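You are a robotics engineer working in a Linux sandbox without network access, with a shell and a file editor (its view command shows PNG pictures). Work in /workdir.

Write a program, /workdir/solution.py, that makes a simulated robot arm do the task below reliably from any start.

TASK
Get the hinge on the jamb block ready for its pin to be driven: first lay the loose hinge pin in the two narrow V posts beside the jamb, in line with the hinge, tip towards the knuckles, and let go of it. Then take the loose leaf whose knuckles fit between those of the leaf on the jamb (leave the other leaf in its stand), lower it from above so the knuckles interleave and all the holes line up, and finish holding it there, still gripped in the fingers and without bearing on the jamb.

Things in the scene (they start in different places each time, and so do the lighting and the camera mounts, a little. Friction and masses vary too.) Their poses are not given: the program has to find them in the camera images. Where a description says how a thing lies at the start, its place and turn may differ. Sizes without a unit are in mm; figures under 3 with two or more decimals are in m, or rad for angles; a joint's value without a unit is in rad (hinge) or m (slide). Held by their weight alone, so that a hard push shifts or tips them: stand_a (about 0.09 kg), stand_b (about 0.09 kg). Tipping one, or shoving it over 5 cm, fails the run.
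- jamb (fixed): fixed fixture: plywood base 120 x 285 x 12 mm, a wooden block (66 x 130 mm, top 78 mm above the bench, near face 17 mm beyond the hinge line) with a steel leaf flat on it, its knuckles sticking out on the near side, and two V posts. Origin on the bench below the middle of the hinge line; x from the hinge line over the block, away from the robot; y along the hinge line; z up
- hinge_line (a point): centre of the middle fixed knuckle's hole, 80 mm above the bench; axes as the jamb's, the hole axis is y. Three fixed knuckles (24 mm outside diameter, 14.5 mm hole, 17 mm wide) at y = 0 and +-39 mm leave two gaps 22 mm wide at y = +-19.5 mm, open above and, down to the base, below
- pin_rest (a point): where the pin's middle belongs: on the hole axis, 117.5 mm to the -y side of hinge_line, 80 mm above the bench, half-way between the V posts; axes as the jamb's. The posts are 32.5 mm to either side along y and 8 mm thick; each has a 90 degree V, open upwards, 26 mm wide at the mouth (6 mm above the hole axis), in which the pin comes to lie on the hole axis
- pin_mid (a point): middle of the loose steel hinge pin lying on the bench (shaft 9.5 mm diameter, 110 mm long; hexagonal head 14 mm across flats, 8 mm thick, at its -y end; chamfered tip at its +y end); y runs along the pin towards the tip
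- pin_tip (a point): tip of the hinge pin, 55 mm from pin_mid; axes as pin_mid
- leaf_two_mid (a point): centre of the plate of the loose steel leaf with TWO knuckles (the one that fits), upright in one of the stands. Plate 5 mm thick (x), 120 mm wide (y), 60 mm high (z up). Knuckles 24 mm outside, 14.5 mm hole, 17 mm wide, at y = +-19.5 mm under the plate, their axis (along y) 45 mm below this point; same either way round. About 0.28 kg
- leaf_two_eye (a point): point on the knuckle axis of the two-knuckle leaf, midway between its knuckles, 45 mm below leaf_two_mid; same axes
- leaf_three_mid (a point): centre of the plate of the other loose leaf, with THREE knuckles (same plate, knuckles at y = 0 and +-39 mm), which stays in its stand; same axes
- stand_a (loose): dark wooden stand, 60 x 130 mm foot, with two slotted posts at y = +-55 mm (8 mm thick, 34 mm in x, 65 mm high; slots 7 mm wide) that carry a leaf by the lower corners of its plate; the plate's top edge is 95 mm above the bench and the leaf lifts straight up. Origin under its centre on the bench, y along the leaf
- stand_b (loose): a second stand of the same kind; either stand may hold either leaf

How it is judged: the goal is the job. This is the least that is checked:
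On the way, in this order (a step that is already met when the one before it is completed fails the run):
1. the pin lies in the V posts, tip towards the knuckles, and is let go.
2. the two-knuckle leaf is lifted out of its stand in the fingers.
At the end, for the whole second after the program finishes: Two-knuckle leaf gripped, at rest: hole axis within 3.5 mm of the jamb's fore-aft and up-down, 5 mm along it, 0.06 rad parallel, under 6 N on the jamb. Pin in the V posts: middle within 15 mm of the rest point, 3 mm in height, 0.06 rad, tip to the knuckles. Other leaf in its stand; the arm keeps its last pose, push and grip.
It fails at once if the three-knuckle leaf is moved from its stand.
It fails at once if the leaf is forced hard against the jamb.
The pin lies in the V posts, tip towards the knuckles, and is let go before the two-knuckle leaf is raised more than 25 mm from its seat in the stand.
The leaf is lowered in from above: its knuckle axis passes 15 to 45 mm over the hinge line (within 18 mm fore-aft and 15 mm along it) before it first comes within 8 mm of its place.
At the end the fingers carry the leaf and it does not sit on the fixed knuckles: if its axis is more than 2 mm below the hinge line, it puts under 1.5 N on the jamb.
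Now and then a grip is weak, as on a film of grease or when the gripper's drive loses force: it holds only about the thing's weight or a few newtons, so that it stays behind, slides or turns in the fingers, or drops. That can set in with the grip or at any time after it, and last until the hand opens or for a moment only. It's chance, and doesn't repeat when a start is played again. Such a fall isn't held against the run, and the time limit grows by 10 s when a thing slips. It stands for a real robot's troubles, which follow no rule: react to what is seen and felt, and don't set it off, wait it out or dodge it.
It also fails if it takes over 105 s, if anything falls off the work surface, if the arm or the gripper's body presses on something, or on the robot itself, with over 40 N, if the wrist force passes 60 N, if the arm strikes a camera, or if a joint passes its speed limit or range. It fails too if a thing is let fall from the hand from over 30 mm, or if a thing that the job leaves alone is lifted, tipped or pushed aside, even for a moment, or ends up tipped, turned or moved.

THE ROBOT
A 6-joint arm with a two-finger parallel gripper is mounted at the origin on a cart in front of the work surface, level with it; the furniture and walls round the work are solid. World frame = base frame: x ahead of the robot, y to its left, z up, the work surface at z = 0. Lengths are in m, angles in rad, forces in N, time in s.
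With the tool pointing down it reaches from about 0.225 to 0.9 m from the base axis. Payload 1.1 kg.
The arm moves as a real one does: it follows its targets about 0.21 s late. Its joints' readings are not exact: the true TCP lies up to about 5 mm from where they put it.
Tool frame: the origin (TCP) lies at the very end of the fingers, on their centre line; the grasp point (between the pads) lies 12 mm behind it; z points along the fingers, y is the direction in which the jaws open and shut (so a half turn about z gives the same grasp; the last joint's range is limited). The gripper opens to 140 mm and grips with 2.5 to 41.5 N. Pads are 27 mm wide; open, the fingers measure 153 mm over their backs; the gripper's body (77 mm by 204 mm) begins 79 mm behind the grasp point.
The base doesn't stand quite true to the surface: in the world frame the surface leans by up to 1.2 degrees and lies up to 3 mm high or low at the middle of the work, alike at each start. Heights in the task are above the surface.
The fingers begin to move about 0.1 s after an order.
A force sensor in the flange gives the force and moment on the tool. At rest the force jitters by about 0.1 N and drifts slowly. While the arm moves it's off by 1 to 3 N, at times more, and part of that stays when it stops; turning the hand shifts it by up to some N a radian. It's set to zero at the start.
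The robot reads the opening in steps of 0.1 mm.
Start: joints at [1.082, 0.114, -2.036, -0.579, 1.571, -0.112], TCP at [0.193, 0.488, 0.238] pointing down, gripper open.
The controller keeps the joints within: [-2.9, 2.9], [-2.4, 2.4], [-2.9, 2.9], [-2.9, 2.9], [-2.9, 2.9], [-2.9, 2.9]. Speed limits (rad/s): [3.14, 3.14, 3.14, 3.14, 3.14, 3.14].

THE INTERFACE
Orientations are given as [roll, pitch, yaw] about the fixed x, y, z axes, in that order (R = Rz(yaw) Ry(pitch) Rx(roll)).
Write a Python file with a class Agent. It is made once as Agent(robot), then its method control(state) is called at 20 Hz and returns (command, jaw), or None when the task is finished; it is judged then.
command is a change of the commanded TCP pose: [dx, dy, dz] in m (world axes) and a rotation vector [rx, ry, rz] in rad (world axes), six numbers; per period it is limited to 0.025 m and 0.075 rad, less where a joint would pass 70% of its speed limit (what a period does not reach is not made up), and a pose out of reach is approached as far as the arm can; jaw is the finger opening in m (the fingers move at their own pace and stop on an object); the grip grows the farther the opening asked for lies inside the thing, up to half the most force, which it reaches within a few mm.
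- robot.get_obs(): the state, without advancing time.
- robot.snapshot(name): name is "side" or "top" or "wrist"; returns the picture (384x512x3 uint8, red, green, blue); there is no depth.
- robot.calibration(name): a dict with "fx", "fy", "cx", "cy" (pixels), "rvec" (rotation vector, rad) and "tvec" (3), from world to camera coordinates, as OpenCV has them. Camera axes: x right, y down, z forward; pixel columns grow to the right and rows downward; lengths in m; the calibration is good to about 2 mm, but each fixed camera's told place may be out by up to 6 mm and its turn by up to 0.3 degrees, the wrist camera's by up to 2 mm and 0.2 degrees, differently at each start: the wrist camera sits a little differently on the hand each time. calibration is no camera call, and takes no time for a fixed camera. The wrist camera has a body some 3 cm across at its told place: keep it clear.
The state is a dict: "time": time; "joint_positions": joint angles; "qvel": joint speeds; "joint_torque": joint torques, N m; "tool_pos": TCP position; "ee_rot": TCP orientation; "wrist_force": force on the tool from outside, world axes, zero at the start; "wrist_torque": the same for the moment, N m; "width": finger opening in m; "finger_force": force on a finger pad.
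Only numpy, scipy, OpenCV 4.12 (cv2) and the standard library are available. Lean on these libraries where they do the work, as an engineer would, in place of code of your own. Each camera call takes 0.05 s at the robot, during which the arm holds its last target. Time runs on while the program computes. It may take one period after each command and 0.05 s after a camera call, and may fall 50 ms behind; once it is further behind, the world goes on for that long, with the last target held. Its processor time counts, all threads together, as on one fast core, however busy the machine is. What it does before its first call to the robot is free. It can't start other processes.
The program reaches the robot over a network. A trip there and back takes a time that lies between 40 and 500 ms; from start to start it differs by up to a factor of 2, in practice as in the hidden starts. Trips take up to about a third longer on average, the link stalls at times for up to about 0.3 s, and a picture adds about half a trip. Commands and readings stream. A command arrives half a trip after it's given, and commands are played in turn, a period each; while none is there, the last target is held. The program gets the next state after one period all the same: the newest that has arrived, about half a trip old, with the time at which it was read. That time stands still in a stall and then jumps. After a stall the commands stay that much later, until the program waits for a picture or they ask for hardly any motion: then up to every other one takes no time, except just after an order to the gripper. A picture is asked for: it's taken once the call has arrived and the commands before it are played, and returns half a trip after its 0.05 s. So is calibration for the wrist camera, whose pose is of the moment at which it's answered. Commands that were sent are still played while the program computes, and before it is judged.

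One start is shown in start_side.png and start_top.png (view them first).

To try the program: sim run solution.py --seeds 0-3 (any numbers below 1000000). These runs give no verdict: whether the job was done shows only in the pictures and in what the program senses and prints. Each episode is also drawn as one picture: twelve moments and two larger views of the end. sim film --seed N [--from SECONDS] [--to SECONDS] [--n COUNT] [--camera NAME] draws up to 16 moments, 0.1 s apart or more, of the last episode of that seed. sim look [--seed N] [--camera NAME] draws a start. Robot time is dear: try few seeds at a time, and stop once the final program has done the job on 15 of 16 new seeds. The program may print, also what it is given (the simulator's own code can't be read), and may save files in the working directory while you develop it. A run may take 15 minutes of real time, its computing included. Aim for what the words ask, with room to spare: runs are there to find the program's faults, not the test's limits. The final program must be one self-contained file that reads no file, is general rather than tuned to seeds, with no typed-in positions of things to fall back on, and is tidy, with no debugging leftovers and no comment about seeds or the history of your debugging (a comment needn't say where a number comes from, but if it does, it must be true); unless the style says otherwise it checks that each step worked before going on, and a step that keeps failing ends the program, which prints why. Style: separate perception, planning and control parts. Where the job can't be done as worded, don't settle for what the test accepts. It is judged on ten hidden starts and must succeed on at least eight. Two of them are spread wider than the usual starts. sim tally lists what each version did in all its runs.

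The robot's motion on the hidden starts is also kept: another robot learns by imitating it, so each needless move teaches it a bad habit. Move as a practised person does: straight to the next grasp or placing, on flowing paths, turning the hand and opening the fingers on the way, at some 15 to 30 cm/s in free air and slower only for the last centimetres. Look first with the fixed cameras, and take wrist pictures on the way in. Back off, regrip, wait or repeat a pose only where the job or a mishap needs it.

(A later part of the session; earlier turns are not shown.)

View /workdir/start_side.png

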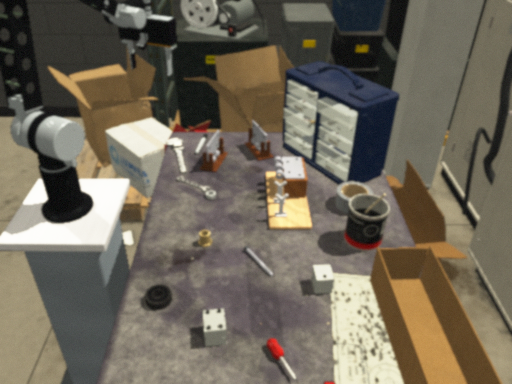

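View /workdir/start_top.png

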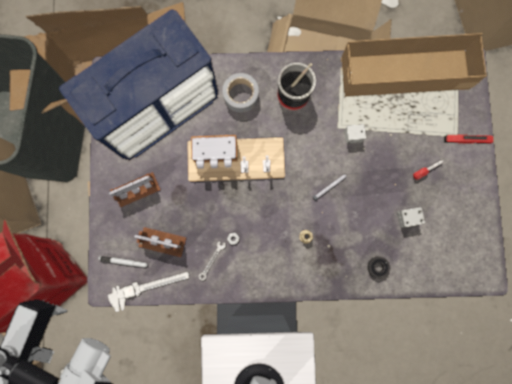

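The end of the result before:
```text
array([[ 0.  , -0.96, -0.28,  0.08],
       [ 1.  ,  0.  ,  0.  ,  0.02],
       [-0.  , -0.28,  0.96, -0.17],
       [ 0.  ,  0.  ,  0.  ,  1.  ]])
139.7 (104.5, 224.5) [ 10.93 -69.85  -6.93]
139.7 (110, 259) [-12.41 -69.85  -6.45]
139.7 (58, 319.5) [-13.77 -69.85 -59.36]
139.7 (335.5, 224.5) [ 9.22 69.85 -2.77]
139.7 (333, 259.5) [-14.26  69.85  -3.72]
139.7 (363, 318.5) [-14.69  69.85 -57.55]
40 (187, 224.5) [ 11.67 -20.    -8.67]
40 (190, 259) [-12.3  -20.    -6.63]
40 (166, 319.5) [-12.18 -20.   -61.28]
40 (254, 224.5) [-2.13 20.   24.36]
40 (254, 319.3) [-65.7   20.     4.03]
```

```bash
cd /workdir; cat >> dev.py <<'E'
def binding(parts,pts):
    """for each point: two corner indices (in stacked corners) and fraction"""
    C=np.vstack([c for c,_ in parts])*MM;pairs=[];o=0
    for c,_ in parts:
        pairs+=[(o+i,o+j) for i in range(len(c)) for j in range(i)];o+=len(c)
    pairs=np.array(pairs);a=C[pairs[:,0]];d=C[pairs[:,1]]-a;out=[]
    for p in pts:
        f=np.clip(((p-a)*d).sum(1)/(d*d).sum(1),0,1);k=np.argmin(np.linalg.norm(a+f[:,None]*d-p,axis=1));out.append((*pairs[k],f[k]))
    out=np.array(out);return out[:,0].astype(int),out[:,1].astype(int),out[:,2:]
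def calibrate(build,g0,gsig,obs,nposes,psig,reaches=(5,3,2,1.5)):
    """obs: list of dict(view,pose,k(pose idx),arg,others)"""
    g=np.array(g0,float);D=np.zeros((nposes,6));n=len(g)
    for reach in reaches:
        data=[]
        for o in obs:
            parts=build(g,o.get('arg'));b=Body(Model(parts),o['pose']@frame(*D[o['k']].reshape(2,3)))
            e=outline(o['view'],b,o.get('others',[]));px=o['view'].project(apply(b.pose,e.points));off,m=find_edges(o['view'],e,px,reach)
            data.append((binding(parts,e.points),px+off[:,None]*e.normals,e.normals,np.sqrt(m*e.length/8)))
        def res(x,raw=False):
            r=[]
            for o,((i,j,f),tg,nr,w) in zip(obs,data):
                C=np.vstack([c for c,_ in build(x[:n],o.get('arg'))])*MM;p=C[i]*(1-f)+C[j]*f
                T=o['pose']@frame(*x[n:].reshape(-1,6)[o['k']].reshape(2,3))
                e=((o['view'].project(apply(T,p))-tg)*nr).sum(1);s=reach/3
                r.append(e[w>0] if raw else w/.3*s*np.sign(e)*np.sqrt(np.log1p((e/s)**2)))
            if raw: return np.concatenate(r)
            return np.r_[np.concatenate(r),(x[:n]-g0)/gsig,(x[n:].reshape(-1,6)/psig).ravel()]
        s=least_squares(res,np.r_[g,D.ravel()],x_scale='jac',max_nfev=30);g=s.x[:n];D=s.x[n:].reshape(-1,6)
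    print('median abs res',np.median(abs(res(s.x,True))),'sd',np.sqrt(np.diag(np.linalg.inv(s.jac.T@s.jac)))[:n])
    return g,D
E
cat > cal1.py <<'E'
from dev import *
d=pickle.load(open('data/scout.pkl','rb'));P={(p['name'],p['cam']):p for p in d['pics']}
def pads(g,w):
    hx,z0,t,dw=g;w=w+dw
    return [(box((-hx,hx),(s*w/2,s*(w/2+t)),(z0,-3)),BLACK) for s in (1,-1)]
p=P['start','wrist'];M=inv(toolpose(p['obs']))@campose(p['cal']);print(show(M))
obs=[dict(view=View(P[n,'wrist']['im'],p['cal'],M),im=P[n,'wrist']['im'],pose=np.eye(4),k=0,arg=P[n,'wrist']['obs']['width']*1e3) for n in ['start','leaf','jambhi','pin2','pin','posts','posts-']]
g,D=calibrate(pads,[12.5,-57,2.5,0],np.array([3,5,2,1]),obs,1,np.array([.005,.005,.005,.004,.004,.004]))
print(g,D[:,:3]*1e3,np.degrees(D[:,3:]))
tile([draw(o['view'],o['im'],[Body(Model(pads(g,o['arg'])),frame(*D[0].reshape(2,3)))],k=5) for o in obs])
E
python3 cal1.py
```

View /workdir/a.png

```text
[  81.13   18.43 -174.79  -16.33    0.01   89.99]
median abs res 0.23857223844319075 sd [0.04 0.17 0.03 0.05]
[ 11.96 -56.94   2.63   0.09] [[-1.94 -0.48 -1.85]] [[0.27 0.05 0.09]]
```

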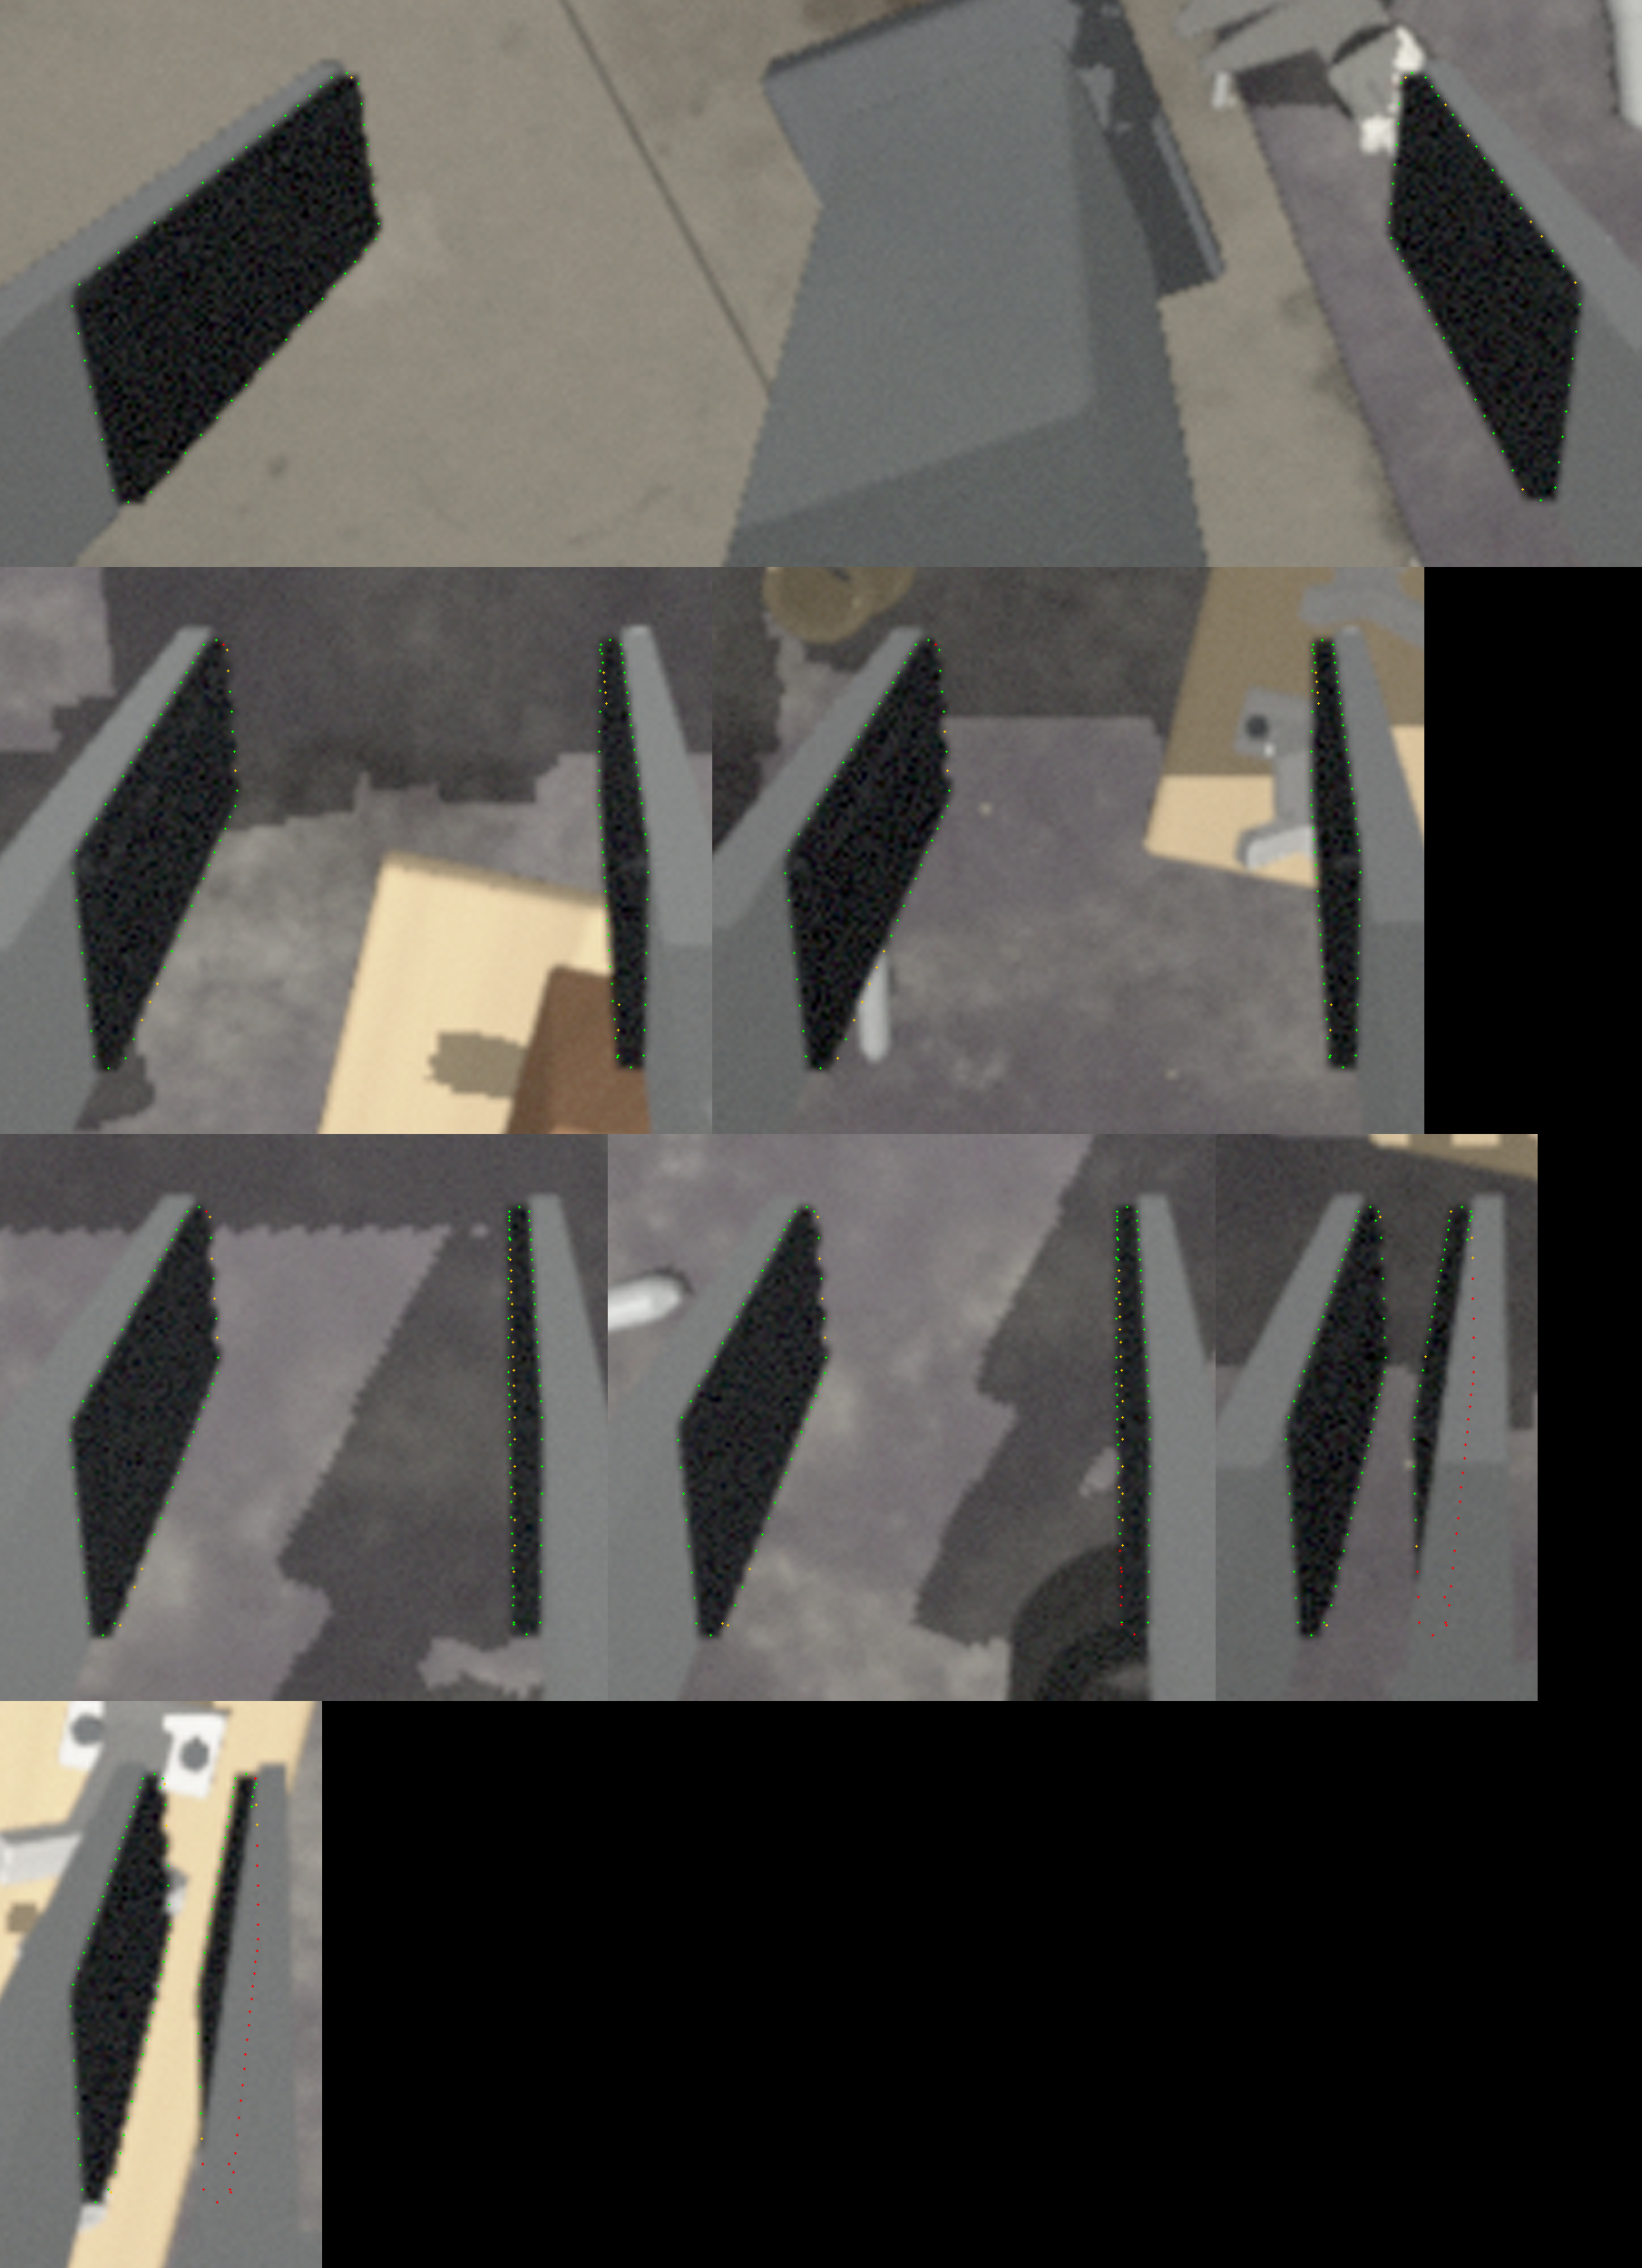

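```bash
cd /workdir; cat > cal2.py <<'E'
from dev import *
import glob
d=pickle.load(open('data/scout.pkl','rb'));P={(p['name'],p['cam']):p for p in d['pics']}
def pads(w): return [(box((-12,12),(s*w/2,s*(w/2+2.6)),(-57,-3)),BLACK) for s in (1,-1)]
def fingers(w):
    out=pads(w)
    for s in (1,-1):
        y=lambda *a:[s*(w/2+x) for x in a]
        out+=[(np.r_[box((-12.5,12.5),y(2.6,6.5),(0,)),box((-16,16),y(2.6,15),(-88,))],GREY),(box((-17,17),y(2.6,46),(-95,-84)),GREY)]
    return out+[(box((-38.5,38.5),(-102,102),(-150,-120)),BLACK),(box((-38.5,27),(-102,102),(-120,-95)),BLACK)]
p=P['start','wrist'];M=inv(toolpose(p['obs']))@campose(p['cal'])
for f in sorted(glob.glob('data/g_*.pkl')):
    g=pickle.load(open(f,'rb'));v=View(g['wrist'],g['wrist_cal'],M)
    b,q=refine(v,Body(Model(pads(139.7)),np.eye(4)),[],np.eye(4),[.003]*3+[.003]*3,(6,3,2,1.5));print(show(b.pose),q)
M=inv(frame((-1.94e-3,-.48e-3,-1.85e-3),np.radians([.27,.05,.09])))@M
def jamb(g,arg=None):
    bx,by,px0,px1,pz,h1x,h1y,h2x,h2y,hr,sw,at,fx,fy,fz,al=g
    parts=[(box((bx,bx+120),(by,by+285),(0,12)),PLYWOOD),(box((17,83),(-65,65),(12,78)),WOOD),(box((px0,px1),(-60,60),(77.5,pz)),STEEL)]
    for y in (-39,0,39):
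        parts+=[(prism(circle(12,(0,80)),(y-8.5,y+8.5)),STEEL),(box((10,18),(y-8.5,y+8.5),(77.5,pz)),STEEL)]
    for x,y in ((h1x,h1y),(h1x,-h1y),(h2x,h2y),(h2x,-h2y)):
        parts.append((np.array([(*c,z) for c in circle(hr,(x,y),12) for z in (pz-1,pz+.2)]),BLACK))
    for y in (-150,-85):
        a=80-4.75*2**.5
        parts+=[(box((-fx,fx),(y-fy,y+fy),(12,fz)),STEEL),(box((-sw,sw),(y-4,y+4),(12,a-2)),STEEL)]
        for s in (1,-1):
            parts.append((prism([(0,a),(s*al,a+al),(s*(al+at),a+al-at),(s*at,a-at)],(y-4,y+4)),STEEL))
    return parts
g0=[-35,-202,15,78,82.5,31,30,63,45,3.5,6,3.5,15,9,15,13]
top=P['start','top'];vt=View(top['im'],top['cal'],campose(top['cal']))
r=vt.rays(np.array([[265,160.]]))[0];p0=vt.origin+r*(.08-vt.origin[2])/r[2]
J=Body(Model(jamb(g0)),frame((p0[0],p0[1],0),(0,0,-.24)))
t=time.time();J=search(vt,J,[],grid(span(.02,.003),span(.02,.003),0,0,0,span(.06,.03)));J,q=refine(vt,J,[],J.pose,[.01,.01,.002,.002,.002,.05]);print(show(J.pose),q,time.time()-t)
obs=[];ims=[draw(vt,top['im'],[J])]
for n in ['jambhi','jamb','posts','posts-','jamb-']:
    p=P[n,'wrist'];T=toolpose(p['obs']);v=View(p['im'],p['cal'],T@M);H=Body(Model(fingers(p['obs']['width']*1e3)),T)
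    t=time.time();b=search(v,J,[H],grid(span(.014,.002),span(.014,.002),span(.008,.008),0,0,span(.015,.015)));t1=time.time()
    b,q=refine(v,b,[H],b.pose,[.01,.01,.01,.02,.02,.05],(6,4,2.5,1.5));print(n,show(b.pose),q,t1-t,time.time()-t1)
    obs.append(dict(view=v,pose=b.pose,k=len(obs),others=[H],im=p['im']))
g,D=calibrate(jamb,g0,np.array([3,3,2,3,.5,3,3,3,3,1,2,2,3,3,2,2]),obs,len(obs),np.array([.01,.01,.01,.03,.03,.03]))
print(g)
for o,dd in zip(obs,D):
    T=o['pose']@frame(*dd.reshape(2,3));print(show(T),apply(T,[0,0,.08])*1e3)
    ims.append(draw(o['view'],o['im'],[Body(Model(jamb(g)),T)],o['others']))
tile(ims)
pickle.dump(M,open('data/M.pkl','wb'))
E
python3 cal2.py
```

View /workdir/a.png

```text
[-0.83 -0.92 -2.14  0.18 -0.02  0.12] 0.9950610289224803
[-1.92 -0.38 -1.94  0.22 -0.01  0.04] 0.995013241614374
[-1.83 -2.35 -1.59  0.13 -0.03  0.08] 0.9744549611159055
[-2.07 -0.61 -1.04  0.05 -0.02  0.13] 0.9783634814520029
[630.37 -23.33  -1.09   0.05  -0.04 -13.92] 0.7829605453815519 0.06597352027893066
jambhi [625.07 -26.32  -4.38   0.3    0.   -13.77] 0.7812813859636274 0.06450986862182617 0.05347466468811035
jamb [624.9  -25.29  -6.04   0.3    0.4  -13.73] 0.6573417596383877 0.03721022605895996 0.04707169532775879
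posts [623.77 -25.98  -5.68  -0.05   0.73 -13.49] 0.6918561902326915 0.03752541542053223 0.03665804862976074
posts- [624.19 -21.71   3.21   1.49   1.35 -14.02] 0.6519604251850253 0.05754208564758301 0.024331092834472656
jamb- [622.28 -21.03  -2.01   0.68   1.38 -13.33] 0.69382377063496 0.04039621353149414 0.04702496528625488
median abs res 0.261871315334584 sd [0.08 0.08 0.08 0.08 0.15 0.13 0.11 0.13 0.11 0.06 0.1  0.16 0.09 0.07 0.28 0.14]
[ -33.85 -202.61   15.1    75.41   83.57   30.31   30.18   60.69   45.27    3.97    6.61    3.24   16.17    9.46   18.46   14.  ]
[623.88 -25.57  -3.59   0.65   0.83 -13.65] [624.8  -26.72  76.39]
[623.68 -24.74  -4.58   0.65   0.93 -13.6 ] [624.73 -25.93  75.41]
[622.86 -25.21  -3.72   0.53   1.02 -13.51] [624.07 -26.26  76.26]
[626.05 -20.18  -4.42   0.8    1.18 -14.29] [627.37 -21.68  75.55]
[622.08 -20.57  -2.25   0.91   1.52 -13.54] [623.85 -22.31  77.71]
```

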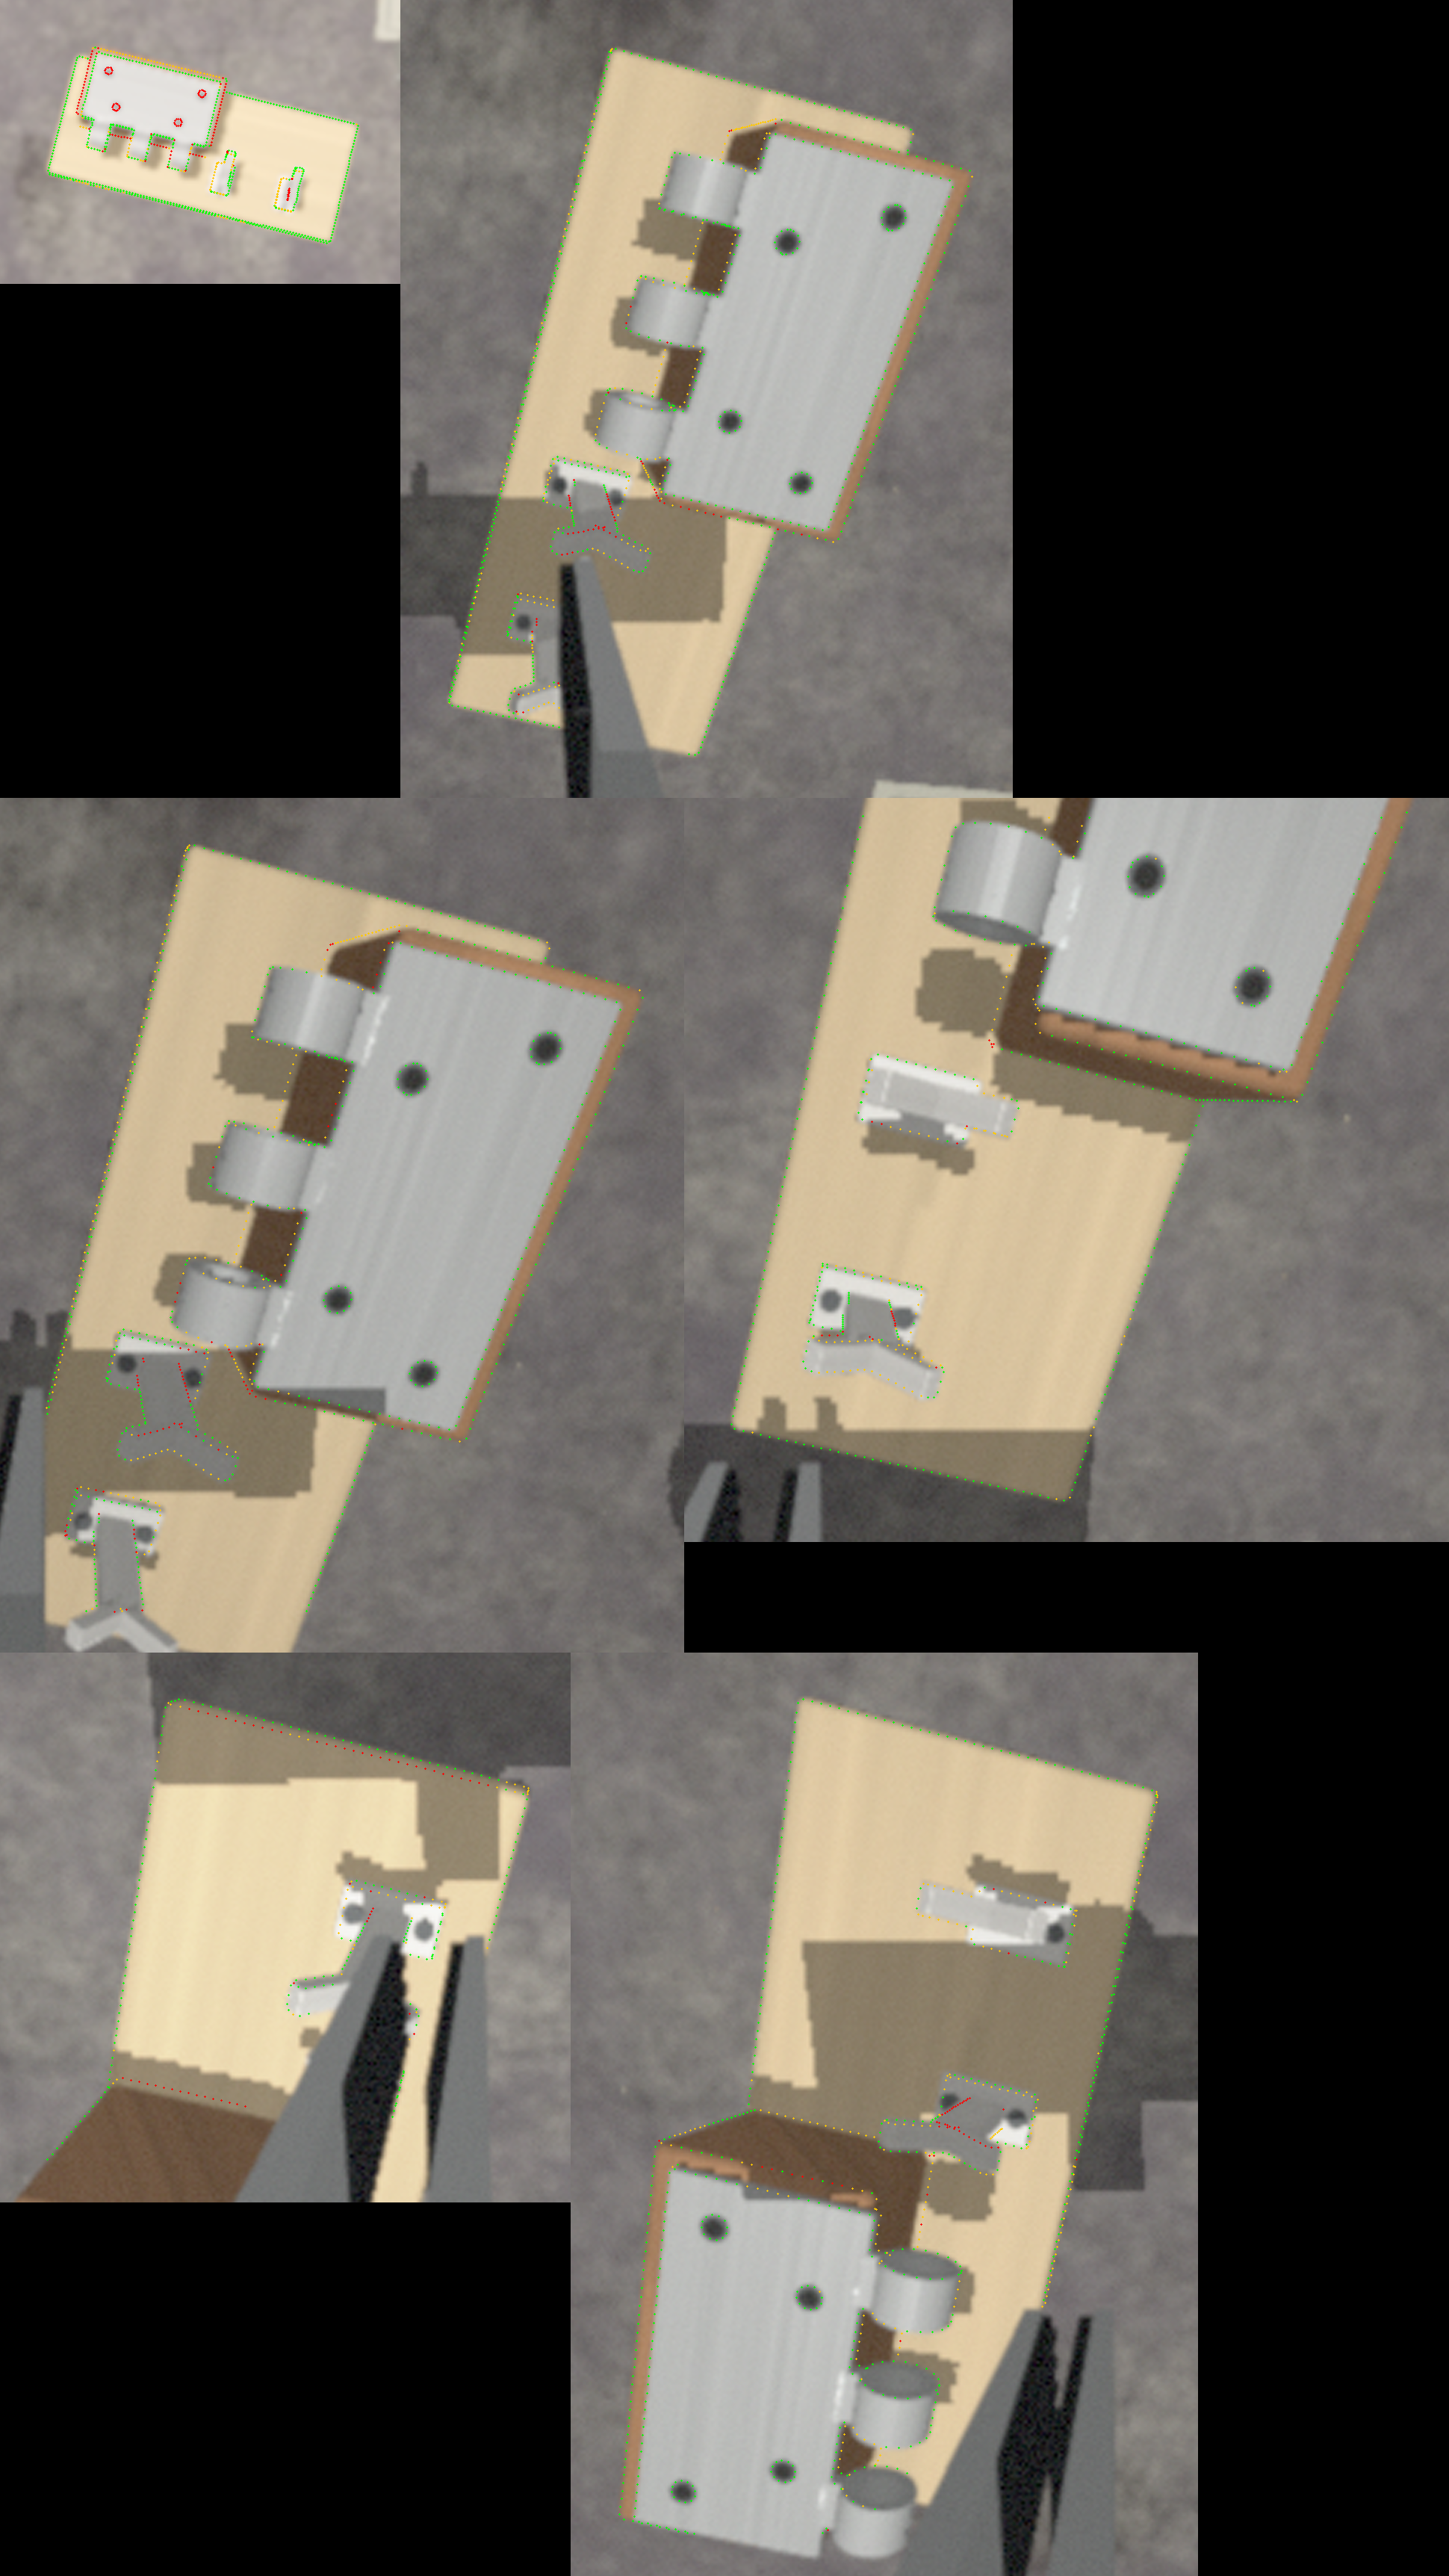

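```bash
cd /workdir; cat > cal3.py <<'E'
from dev import *
d=pickle.load(open('data/scout.pkl','rb'));W=[p for p in d['pics'] if p['cam']=='wrist']
p=W[0];M=inv(toolpose(p['obs']))@campose(p['cal']);cal=p['cal'];W=W[1:]
sift=cv2.SIFT_create(contrastThreshold=.008)
F=[]
for p in W:
    g=cv2.cvtColor(p['im'],cv2.COLOR_RGB2GRAY);g=cv2.createCLAHE(3,(6,6)).apply(g)
    m=np.full(g.shape,255,np.uint8);m[320:]=0;m[215:,120:300]=0
    F.append(sift.detectAndCompute(g,m))
def ray(T,uv,K):
    x=(uv-K[2:4])/K[:2];r2=(x*x).sum(1,keepdims=True);x=x*(1-K[4]*r2)
    return np.c_[x,np.ones(len(x))]@T[:3,:3].T
K0=np.array([cal['fx'],cal['fy'],cal['cx'],cal['cy'],0])
def hit(T,uv,K,pl):
    r=ray(T,uv,K);o=T[:3,3];n=np.array([-pl[0],-pl[1],1]);return o+r*((pl[2]-(o-[.55,0,0])@n)/(r@n))[:,None]
pairs=[]
for i in range(len(W)):
  for j in range(i):
    ms=[a for a,b in cv2.BFMatcher().knnMatch(F[i][1],F[j][1],k=2) if a.distance<.8*b.distance]
    a=np.array([F[i][0][m.queryIdx].pt for m in ms])-.25;b=np.array([F[j][0][m.trainIdx].pt for m in ms])-.25
    if len(a)<10: continue
    ok=np.linalg.norm(hit(toolpose(W[i]['obs'])@M,a,K0,[0,0,-.003])-hit(toolpose(W[j]['obs'])@M,b,K0,[0,0,-.003]),axis=1)<.018
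    if ok.sum()<15: continue
    a,b=a[ok],b[ok];H,inl=cv2.findHomography(a,b,cv2.RANSAC,1.5);inl=inl.ravel()>0
    if inl.sum()>15: pairs.append((i,j,a[inl],b[inl]));print(W[i]['name'],W[j]['name'],inl.sum())
n=len(W)
for name,ks in [('fixed',[1e-6]*5),('k1',[1e-6]*4+[.1]),('all',[5,5,8,8,.1])]:
    def res(x,raw=False):
        K=K0+x[:5];Mm=M@frame(x[5:8],x[8:11]);pl=x[11:14];D=x[14:].reshape(n,6)
        T=[toolpose(W[i]['obs'])@frame(D[i,:3],D[i,3:])@Mm for i in range(n)]
        r=np.concatenate([(hit(T[i],a,K,pl)-hit(T[j],b,K,pl))[:,:2].ravel()*1e3 for i,j,a,b in pairs])
        if raw: return r
        return np.r_[np.sign(r)*np.sqrt(np.log1p((r/.5)**2)),x[:5]/ks,x[5:8]/.003,x[8:11]/.01,(D/([.0005]*3+[.001]*3)).ravel()]
    s=least_squares(res,np.zeros(14+6*n),x_scale='jac');x=s.x
    print(name,s.cost,np.median(abs(res(x,True))),'dK',x[:4],'k1 %.4f'%x[4],'mount',x[5:8]*1e3,np.degrees(x[8:11]),'plane',np.degrees(x[11:13]),x[13]*1e3)
    print(np.c_[x[14:].reshape(n,6)[:,:3]*1e3,np.degrees(x[14:].reshape(n,6)[:,3:])])
E
python3 cal3.py
```

```text
leaf2 leaf 318
jambhi leaf 43
jambhi leaf2 32
jamb leaf 41
jamb leaf2 27
jamb jambhi 504
posts jambhi 183
posts jamb 156
pin posts 22
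pin2 pin 606
posts- jambhi 66
posts- jamb 59
posts- posts 185
posts- pin 79
posts- pin2 28
jamb- jambhi 221
jamb- jamb 143
jamb- posts 103
jamb- posts- 217
fixed 1346.0371333966896 0.24550532063549735 dK [-0.  0.  0.  0.] k1 0.0000 mount [-0.   -2.94 -0.75] [0.05 0.1  0.2 ] plane [-0.32  0.84] 2.270994947205134
[[ 0.09 -0.62  0.05  0.03  0.01  0.03]
 [-0.15 -0.42 -0.64 -0.03  0.    0.04]
 [-0.11  0.66  0.49 -0.01  0.03  0.07]
 [-0.62  0.57 -0.89 -0.04 -0.02  0.09]
 [ 0.74  0.33 -0.01 -0.01 -0.02  0.14]
 [-0.35 -0.47  0.52  0.03 -0.07  0.04]
 [-0.28 -0.18 -0.52 -0.01 -0.01  0.12]
 [ 0.46  0.93  0.2  -0.01  0.05 -0.62]
 [ 0.3  -0.81  0.78  0.05  0.04  0.07]]
k1 1345.199708003153 0.24502310869331523 dK [-0.  0.  0.  0.] k1 0.0010 mount [ 0.07 -2.94 -0.74] [0.05 0.09 0.21] plane [-0.32  0.84] 2.1011764228573364
[[ 0.07 -0.62  0.08  0.03  0.01  0.03]
 [-0.15 -0.42 -0.62 -0.02 -0.    0.05]
 [-0.1   0.65  0.52 -0.02  0.03  0.07]
 [-0.59  0.57 -0.89 -0.04 -0.02  0.09]
 [ 0.74  0.32 -0.02 -0.01 -0.01  0.14]
 [-0.35 -0.44  0.49  0.04 -0.08  0.04]
 [-0.27 -0.17 -0.56 -0.01 -0.02  0.13]
 [ 0.48  0.91  0.2  -0.01  0.04 -0.62]
 [ 0.26 -0.82  0.79  0.05  0.05  0.07]]
all 1340.6206078213268 0.2466286191370043 dK [1.24 1.49 1.02 2.22] k1 0.0013 mount [ 1.16 -1.78 -0.38] [-0.04  0.1   0.18] plane [-0.35  0.87] -0.20823266788223344
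[[-0.14 -0.47 -0.17  0.04 -0.    0.02]
 [-0.19 -0.42 -0.52 -0.02 -0.01  0.03]
 [-0.25  0.72  0.11 -0.01  0.02  0.07]
 [-0.53  0.46 -0.88 -0.03 -0.02  0.1 ]
 [ 0.98  0.08  0.14  0.   -0.01  0.16]
 [-0.33 -0.35  0.41  0.01 -0.05  0.01]
 [ 0.01 -0.22 -0.12 -0.02 -0.01  0.1 ]
 [ 0.39  0.96  0.36 -0.01  0.03 -0.59]
 [ 0.12 -0.74  0.69  0.05  0.04  0.09]]
```

```bash
cd /workdir; cat > models.py <<'E'
from core import *

HINGE_HEIGHT = 80 * MM
LEAF_HEIGHT = 65 * MM
EYE = frame((0, 0, -45 * MM))
SCREW_HOLES = [(30.3, 30), (30.3, -30), (60.5, 45), (60.5, -45)]    # from the knuckle axis, along it

def leaf_parts(knuckles):
    """A leaf standing upright, origin in the middle of its plate."""
    parts = [(box((-2.5, 2.5), (-60, 60), (-30, 30)), STEEL)]
    for y in knuckles:
        ends = (y - 8.5, y + 8.5)
        parts += [(prism(circle(12, (0, -45)), ends), STEEL), (box((-2.5, 2.5), ends, (-35, -29)), STEEL)]
    for height, y in SCREW_HOLES:
        parts.append((prism(circle(3.9, (y, height - 45), 12), (-2.7, 2.7))[:, (1, 0, 2)], BLACK))
    return parts

def jamb_parts():
    parts = [(box((-34, 86), (-202.5, 82.5), (0, 12)), PLYWOOD), (box((17, 83), (-65, 65), (12, 78)), WOOD)]
    parts += [(corners[:, ::-1] + (45, 0, 80), material) for corners, material in leaf_parts((-39, 0, 39))]
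    apex = 73.3
    for y in (-150, -85):
        ends = (y - 4, y + 4)
        parts += [(box((-16, 16), (y - 9, y + 9), (12, 17)), STEEL), (box((-6.5, 6.5), ends, (12, apex - 2)), STEEL)]
        for side in (1, -1):
            arm = np.array([(0, 0), (14, 14), (17.2, 10.8), (3.2, -3.2)]) * (side, 1) + (0, apex)
            parts.append((prism(arm, ends), STEEL))
    return parts

def stand_parts():
    parts = [(box((-30, 30), (-65, 65), (0, 6)), WOOD)]
    for ends in ((-59, -51), (51, 59)):
        parts += [(box(x, ends, z), WOOD) for x, z in (((-17, -3.5), (6, 65)), ((3.5, 17), (6, 65)), ((-4, 4), (6, 35)))]
    return parts

def pin_parts():
    shaft = np.r_[prism(circle(4.75, sides=16), (-55, 50)), prism(circle(2.4, sides=16), (55,))]
    return [(shaft, STEEL), (prism(circle(7.6, sides=12), (-63, -55)), DARK_STEEL)]

def pad_parts(opening):
    half = opening / MM / 2
    return [(box((-12, 12), (side * half, side * (half + 2.6)), (-57, -3)), BLACK) for side in (1, -1)]

def finger_parts(opening):
    parts = [(box((-38.5, 38.5), (-102, 102), (-150, -120)), BLACK), (box((-38.5, 27), (-102, 102), (-120, -95)), BLACK)]
    for side in (1, -1):
        inner, tip, root, slide = side * (opening / MM / 2 + np.array([2.6, 6.5, 15, 46]))
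        parts += [(np.r_[box((-13, 13), (inner, tip), (-1,)), box((-16, 16), (inner, root), (-88,))], GREY),
                  (box((-17, 17), (inner, slide), (-95, -84)), GREY)]
    return parts

JAMB, STAND, PIN = Model(jamb_parts()), Model(stand_parts()), Model(pin_parts(), 1.5 * MM)
LEAF_TWO, LEAF_THREE = Model(leaf_parts((-19.5, 19.5)), 2 * MM), Model(leaf_parts((-39, 0, 39)), 2 * MM)
E
cat > topdet.py <<'E'
from models import *

class BenchMap:
    """The overhead picture redrawn on a level plane; columns run along x and rows along y."""
    CORNER, SIZE = np.array([0.2, -0.7]), np.array([0.7, 1.4])      # the arm's reach

    def __init__(self, view, height, cell):
        self.cell, self.height = cell, height
        columns, rows = np.meshgrid(*[np.arange(n) for n in (self.SIZE / cell).astype(int)])
        pixels = view.project(self.point(np.dstack([columns, rows])))
        self.rgb, self.looks = sample(view.rgb, pixels), sample(view.looks, pixels)

    def point(self, cells):
        flat = self.CORNER + np.asarray(cells) * self.cell
        return np.concatenate([flat, np.full(flat.shape[:-1] + (1,), self.height)], axis=-1)

    def best_matches(self, image, patches, yaws, count, apart):
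        """Poses at which a template of weighted rectangles (x range, y range in mm) best fits the image."""
        radius = int(max(np.hypot(np.abs(x).max(), np.abs(y).max()) for x, y, _ in patches) * MM / self.cell) + 1
        offsets = np.dstack(np.meshgrid(*[np.arange(-radius, radius + 1) * self.cell / MM] * 2))
        scores = []
        for yaw in yaws:
            local, template = offsets @ frame(rotvec=(0, 0, yaw))[:2, :2], np.zeros(offsets.shape[:2], np.float32)
            for x, y, weight in patches:
                template[np.all((local > (x[0], y[0])) & (local < (x[1], y[1])), axis=2)] = weight
            scores.append(cv2.filter2D(image, -1, template / template[template > 0].sum()))
        return self.peaks(np.array(scores), yaws, count, apart)

    def peaks(self, scores, yaws, count, apart):
        best, found = scores.max(axis=0), []
        for _ in range(count):
            _, score, _, (column, row) = cv2.minMaxLoc(best)
            found.append((frame(self.point((column, row)), (0, 0, yaws[scores[:, row, column].argmax()])), score))
            cv2.circle(best, (column, row), int(apart / self.cell), -9, -1)
        return found

def ramp(values, low, high):
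    return np.clip((values - low) / (high - low), 0, 1)

ON_BENCH = (0.01, 0.01, 0.001, 0.002, 0.002, 0.1)

def find_wood(view):
    chart = BenchMap(view, 10 * MM, 5 * MM)
    red, green, blue = cv2.split(cv2.log(chart.rgb + 12))
    redness, yellowness = (a - b - np.median((a - b)) for a, b in ((red, green), (green, blue)))
    plywood = ramp(yellowness, 0.08, 0.18) * ramp(redness, 0.25, 0.15)
    dark_wood = ramp(redness, 0.12, 0.25) * ramp(yellowness, 0.03, 0.12)
    patches = [((-54, 106), (-222, 102), -1), ((-34, 86), (-202, 82), 1), ((-12, 95), (-72, 72), 0), ((25, 75), (-50, 50), -1)]
    j = chart.best_matches(plywood, patches, span(np.pi, np.pi / 30), 1, 0.1)
    patches = [((-48, 48), (-83, 83), -1), ((-33, 33), (-68, 68), 0), ((-30, 30), (-65, 65), 1)]
    s = chart.best_matches(dark_wood, patches, span(np.pi / 2, np.pi / 20), 4, 0.07)
    return j, s, plywood, dark_wood

def find_bars(view, count):
    chart = BenchMap(view, 6 * MM, 2.5 * MM)
    light = chart.looks[..., 0].copy()
    rows, columns = light.shape
    yaws, scores = np.arange(0, np.pi, np.pi / 40), []
    def shifted(image, offset):
        return cv2.warpAffine(image, np.c_[np.eye(2), np.round(offset * MM / chart.cell)], (columns, rows), flags=cv2.INTER_NEAREST, borderMode=cv2.BORDER_REPLICATE)
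    light = cv2.GaussianBlur(light, (0, 0), 0.7)
    for yaw in yaws:
        across, along = frame(rotvec=(0, 0, yaw))[:2, :2].T
        ridge = light - np.maximum(shifted(light, 11 * across), shifted(light, -11 * across))
        inside = np.array([shifted(ridge, d * along) for d in np.linspace(-48, 48, 9)])
        beyond = np.maximum(shifted(ridge, 68 * along), shifted(ridge, -68 * along))
        scores.append(inside.min(axis=0) + 0.3 * inside.mean(axis=0) - np.maximum(beyond, 0))
    return chart.peaks(np.array(scores), yaws, count, 0.04)
E
cat > t1.py <<'E'
from dev import *
from topdet import *
import glob
g=pickle.load(open(sorted(glob.glob('data/g_*.pkl'))[2],'rb'));cal=g['top_cal'];ims=[];ms=[]
for s in range(10,40):
    im=cv2.imread(f'looks/top_{s}.png')[...,::-1];v=View(im,cal,campose(cal))
    t=time.time();j,st,a,b=find_wood(v);t1=time.time();bars=find_bars(v,5);t2=time.time()
    print(s,'%.2f %.2f'%(t1-t,t2-t1),'%.2f'%j[0][1],np.array([x[1] for x in st]),[(int(p[0,3]*1e3),int(p[1,3]*1e3),round(q,2)) for p,q in bars])
    ms.append((np.dstack([a*0,a,b])*255).astype(np.uint8).transpose(1,0,2)[::-1,::-1])
tile(ms)
E
python3 t1.py
```

View /workdir/a.png

```text
10 0.24 0.16 0.65 [0.51 0.44 0.26 0.24] [(347, 380, 0.33), (450, -247, 0.31), (360, 620, 0.24), (550, 427, 0.23), (340, 145, 0.18)]
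11 0.22 0.13 0.77 [0.59 0.53 0.25 0.22] [(337, -214, 0.48), (332, 367, 0.41), (392, 220, 0.38), (497, 252, 0.31), (350, 605, 0.27)]
12 0.22 0.13 0.84 [0.48 0.45 0.27 0.2 ] [(437, -277, 0.42), (522, 400, 0.36), (362, 372, 0.35), (407, 620, 0.25), (307, 262, 0.21)]
13 0.23 0.13 0.63 [0.56 0.54 0.27 0.21] [(487, -304, 0.47), (362, 357, 0.31), (380, 587, 0.19), (350, 122, 0.18), (592, 232, 0.16)]
14 0.22 0.13 0.67 [0.46 0.41 0.24 0.24] [(377, -234, 0.44), (322, 365, 0.39), (335, 600, 0.28), (462, 360, 0.18), (312, 127, 0.15)]
15 0.22 0.12 0.76 [0.56 0.45 0.27 0.25] [(435, -319, 0.43), (517, 352, 0.4), (347, 362, 0.34), (540, 162, 0.26), (365, 592, 0.17)]
16 0.23 0.12 0.75 [0.54 0.48 0.27 0.25] [(597, 185, 0.47), (360, 352, 0.36), (480, 252, 0.34), (375, 587, 0.31), (547, -182, 0.3)]
17 0.23 0.12 0.64 [0.5  0.33 0.25 0.21] [(427, -279, 0.41), (462, 302, 0.37), (617, 315, 0.34), (357, 365, 0.33), (377, 607, 0.19)]
18 0.23 0.13 0.62 [0.56 0.4  0.21 0.2 ] [(447, 324, 0.38), (505, -257, 0.33), (350, 347, 0.33), (590, 352, 0.3), (362, 580, 0.28)]
19 0.26 0.13 0.79 [0.57 0.36 0.25 0.21] [(342, 362, 0.34), (560, 365, 0.29), (575, -254, 0.27), (355, 595, 0.18), (335, 130, 0.18)]
20 0.27 0.16 0.77 [0.5  0.43 0.27 0.16] [(485, -354, 0.47), (345, 377, 0.41), (387, 635, 0.27), (335, 140, 0.21), (352, 610, 0.14)]
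21 0.26 0.14 0.68 [0.45 0.43 0.27 0.17] [(580, 334, 0.41), (415, -297, 0.36), (345, 380, 0.35), (287, 272, 0.19), (327, 147, 0.17)]
22 0.26 0.13 0.69 [0.51 0.49 0.25 0.23] [(535, 380, 0.47), (452, -264, 0.42), (340, 360, 0.39), (597, 207, 0.29), (380, 600, 0.25)]
23 0.25 0.14 0.78 [0.56 0.52 0.23 0.2 ] [(512, -309, 0.62), (452, 380, 0.32), (372, 390, 0.31), (417, 642, 0.27), (554, 382, 0.25)]
24 0.26 0.16 0.67 [0.61 0.55 0.26 0.25] [(580, 397, 0.5), (472, 300, 0.43), (412, -219, 0.41), (365, 355, 0.36), (387, 590, 0.25)]
25 0.27 0.18 0.61 [0.44 0.39 0.26 0.15] [(382, -267, 0.49), (367, 380, 0.45), (512, 372, 0.37), (532, 165, 0.3), (390, 622, 0.22)]
26 0.26 0.17 0.67 [0.5  0.4  0.25 0.2 ] [(345, 367, 0.35), (362, 595, 0.29), (492, 252, 0.25), (552, -249, 0.23), (615, 272, 0.19)]
27 0.27 0.17 0.65 [0.58 0.52 0.28 0.24] [(545, 417, 0.41), (557, -282, 0.41), (375, 380, 0.38), (455, 247, 0.36), (400, 615, 0.26)]
28 0.26 0.15 0.79 [0.57 0.53 0.3  0.22] [(400, -214, 0.5), (460, 437, 0.38), (342, 385, 0.38), (492, 230, 0.34), (352, 625, 0.33)]
29 0.27 0.17 0.68 [0.55 0.46 0.24 0.21] [(430, -367, 0.42), (335, 362, 0.38), (357, 595, 0.27), (422, 235, 0.19), (517, 362, 0.18)]
30 0.27 0.17 0.78 [0.56 0.51 0.27 0.22] [(392, -204, 0.48), (630, 240, 0.37), (370, 357, 0.36), (550, 415, 0.32), (390, 595, 0.28)]
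31 0.25 0.16 0.65 [0.58 0.49 0.27 0.22] [(477, 205, 0.61), (585, 312, 0.53), (357, 375, 0.41), (520, -209, 0.4), (372, 617, 0.31)]
32 0.25 0.16 0.76 [0.6  0.52 0.29 0.25] [(345, 377, 0.41), (532, 277, 0.36), (427, -339, 0.35), (652, 207, 0.29), (367, 620, 0.21)]
33 0.25 0.15 0.63 [0.56 0.45 0.26 0.25] [(327, 347, 0.39), (465, -267, 0.36), (602, 205, 0.33), (347, 575, 0.27), (485, 285, 0.22)]
34 0.26 0.16 0.65 [0.47 0.44 0.24 0.17] [(620, 252, 0.47), (355, 362, 0.35), (412, -324, 0.33), (452, 417, 0.33), (372, 600, 0.2)]
35 0.25 0.15 0.60 [0.48 0.39 0.22 0.18] [(350, 372, 0.34), (485, -282, 0.31), (295, 257, 0.19), (505, 207, 0.17), (335, 137, 0.15)]
36 0.25 0.15 0.72 [0.57 0.47 0.26 0.23] [(335, 350, 0.4), (567, 320, 0.37), (540, -172, 0.26), (350, 585, 0.23), (407, 210, 0.22)]
37 0.26 0.15 0.69 [0.58 0.57 0.27 0.25] [(347, 362, 0.37), (510, -307, 0.35), (375, 602, 0.28), (440, 255, 0.26), (285, 275, 0.2)]
38 0.25 0.13 0.75 [0.55 0.53 0.26 0.25] [(335, 360, 0.34), (547, -222, 0.32), (352, 587, 0.22), (280, 252, 0.19), (430, 282, 0.18)]
39 0.24 0.13 0.79 [0.59 0.4  0.25 0.24] [(652, 227, 0.46), (360, 347, 0.36), (530, -282, 0.32), (377, 577, 0.3), (460, 192, 0.3)]
```

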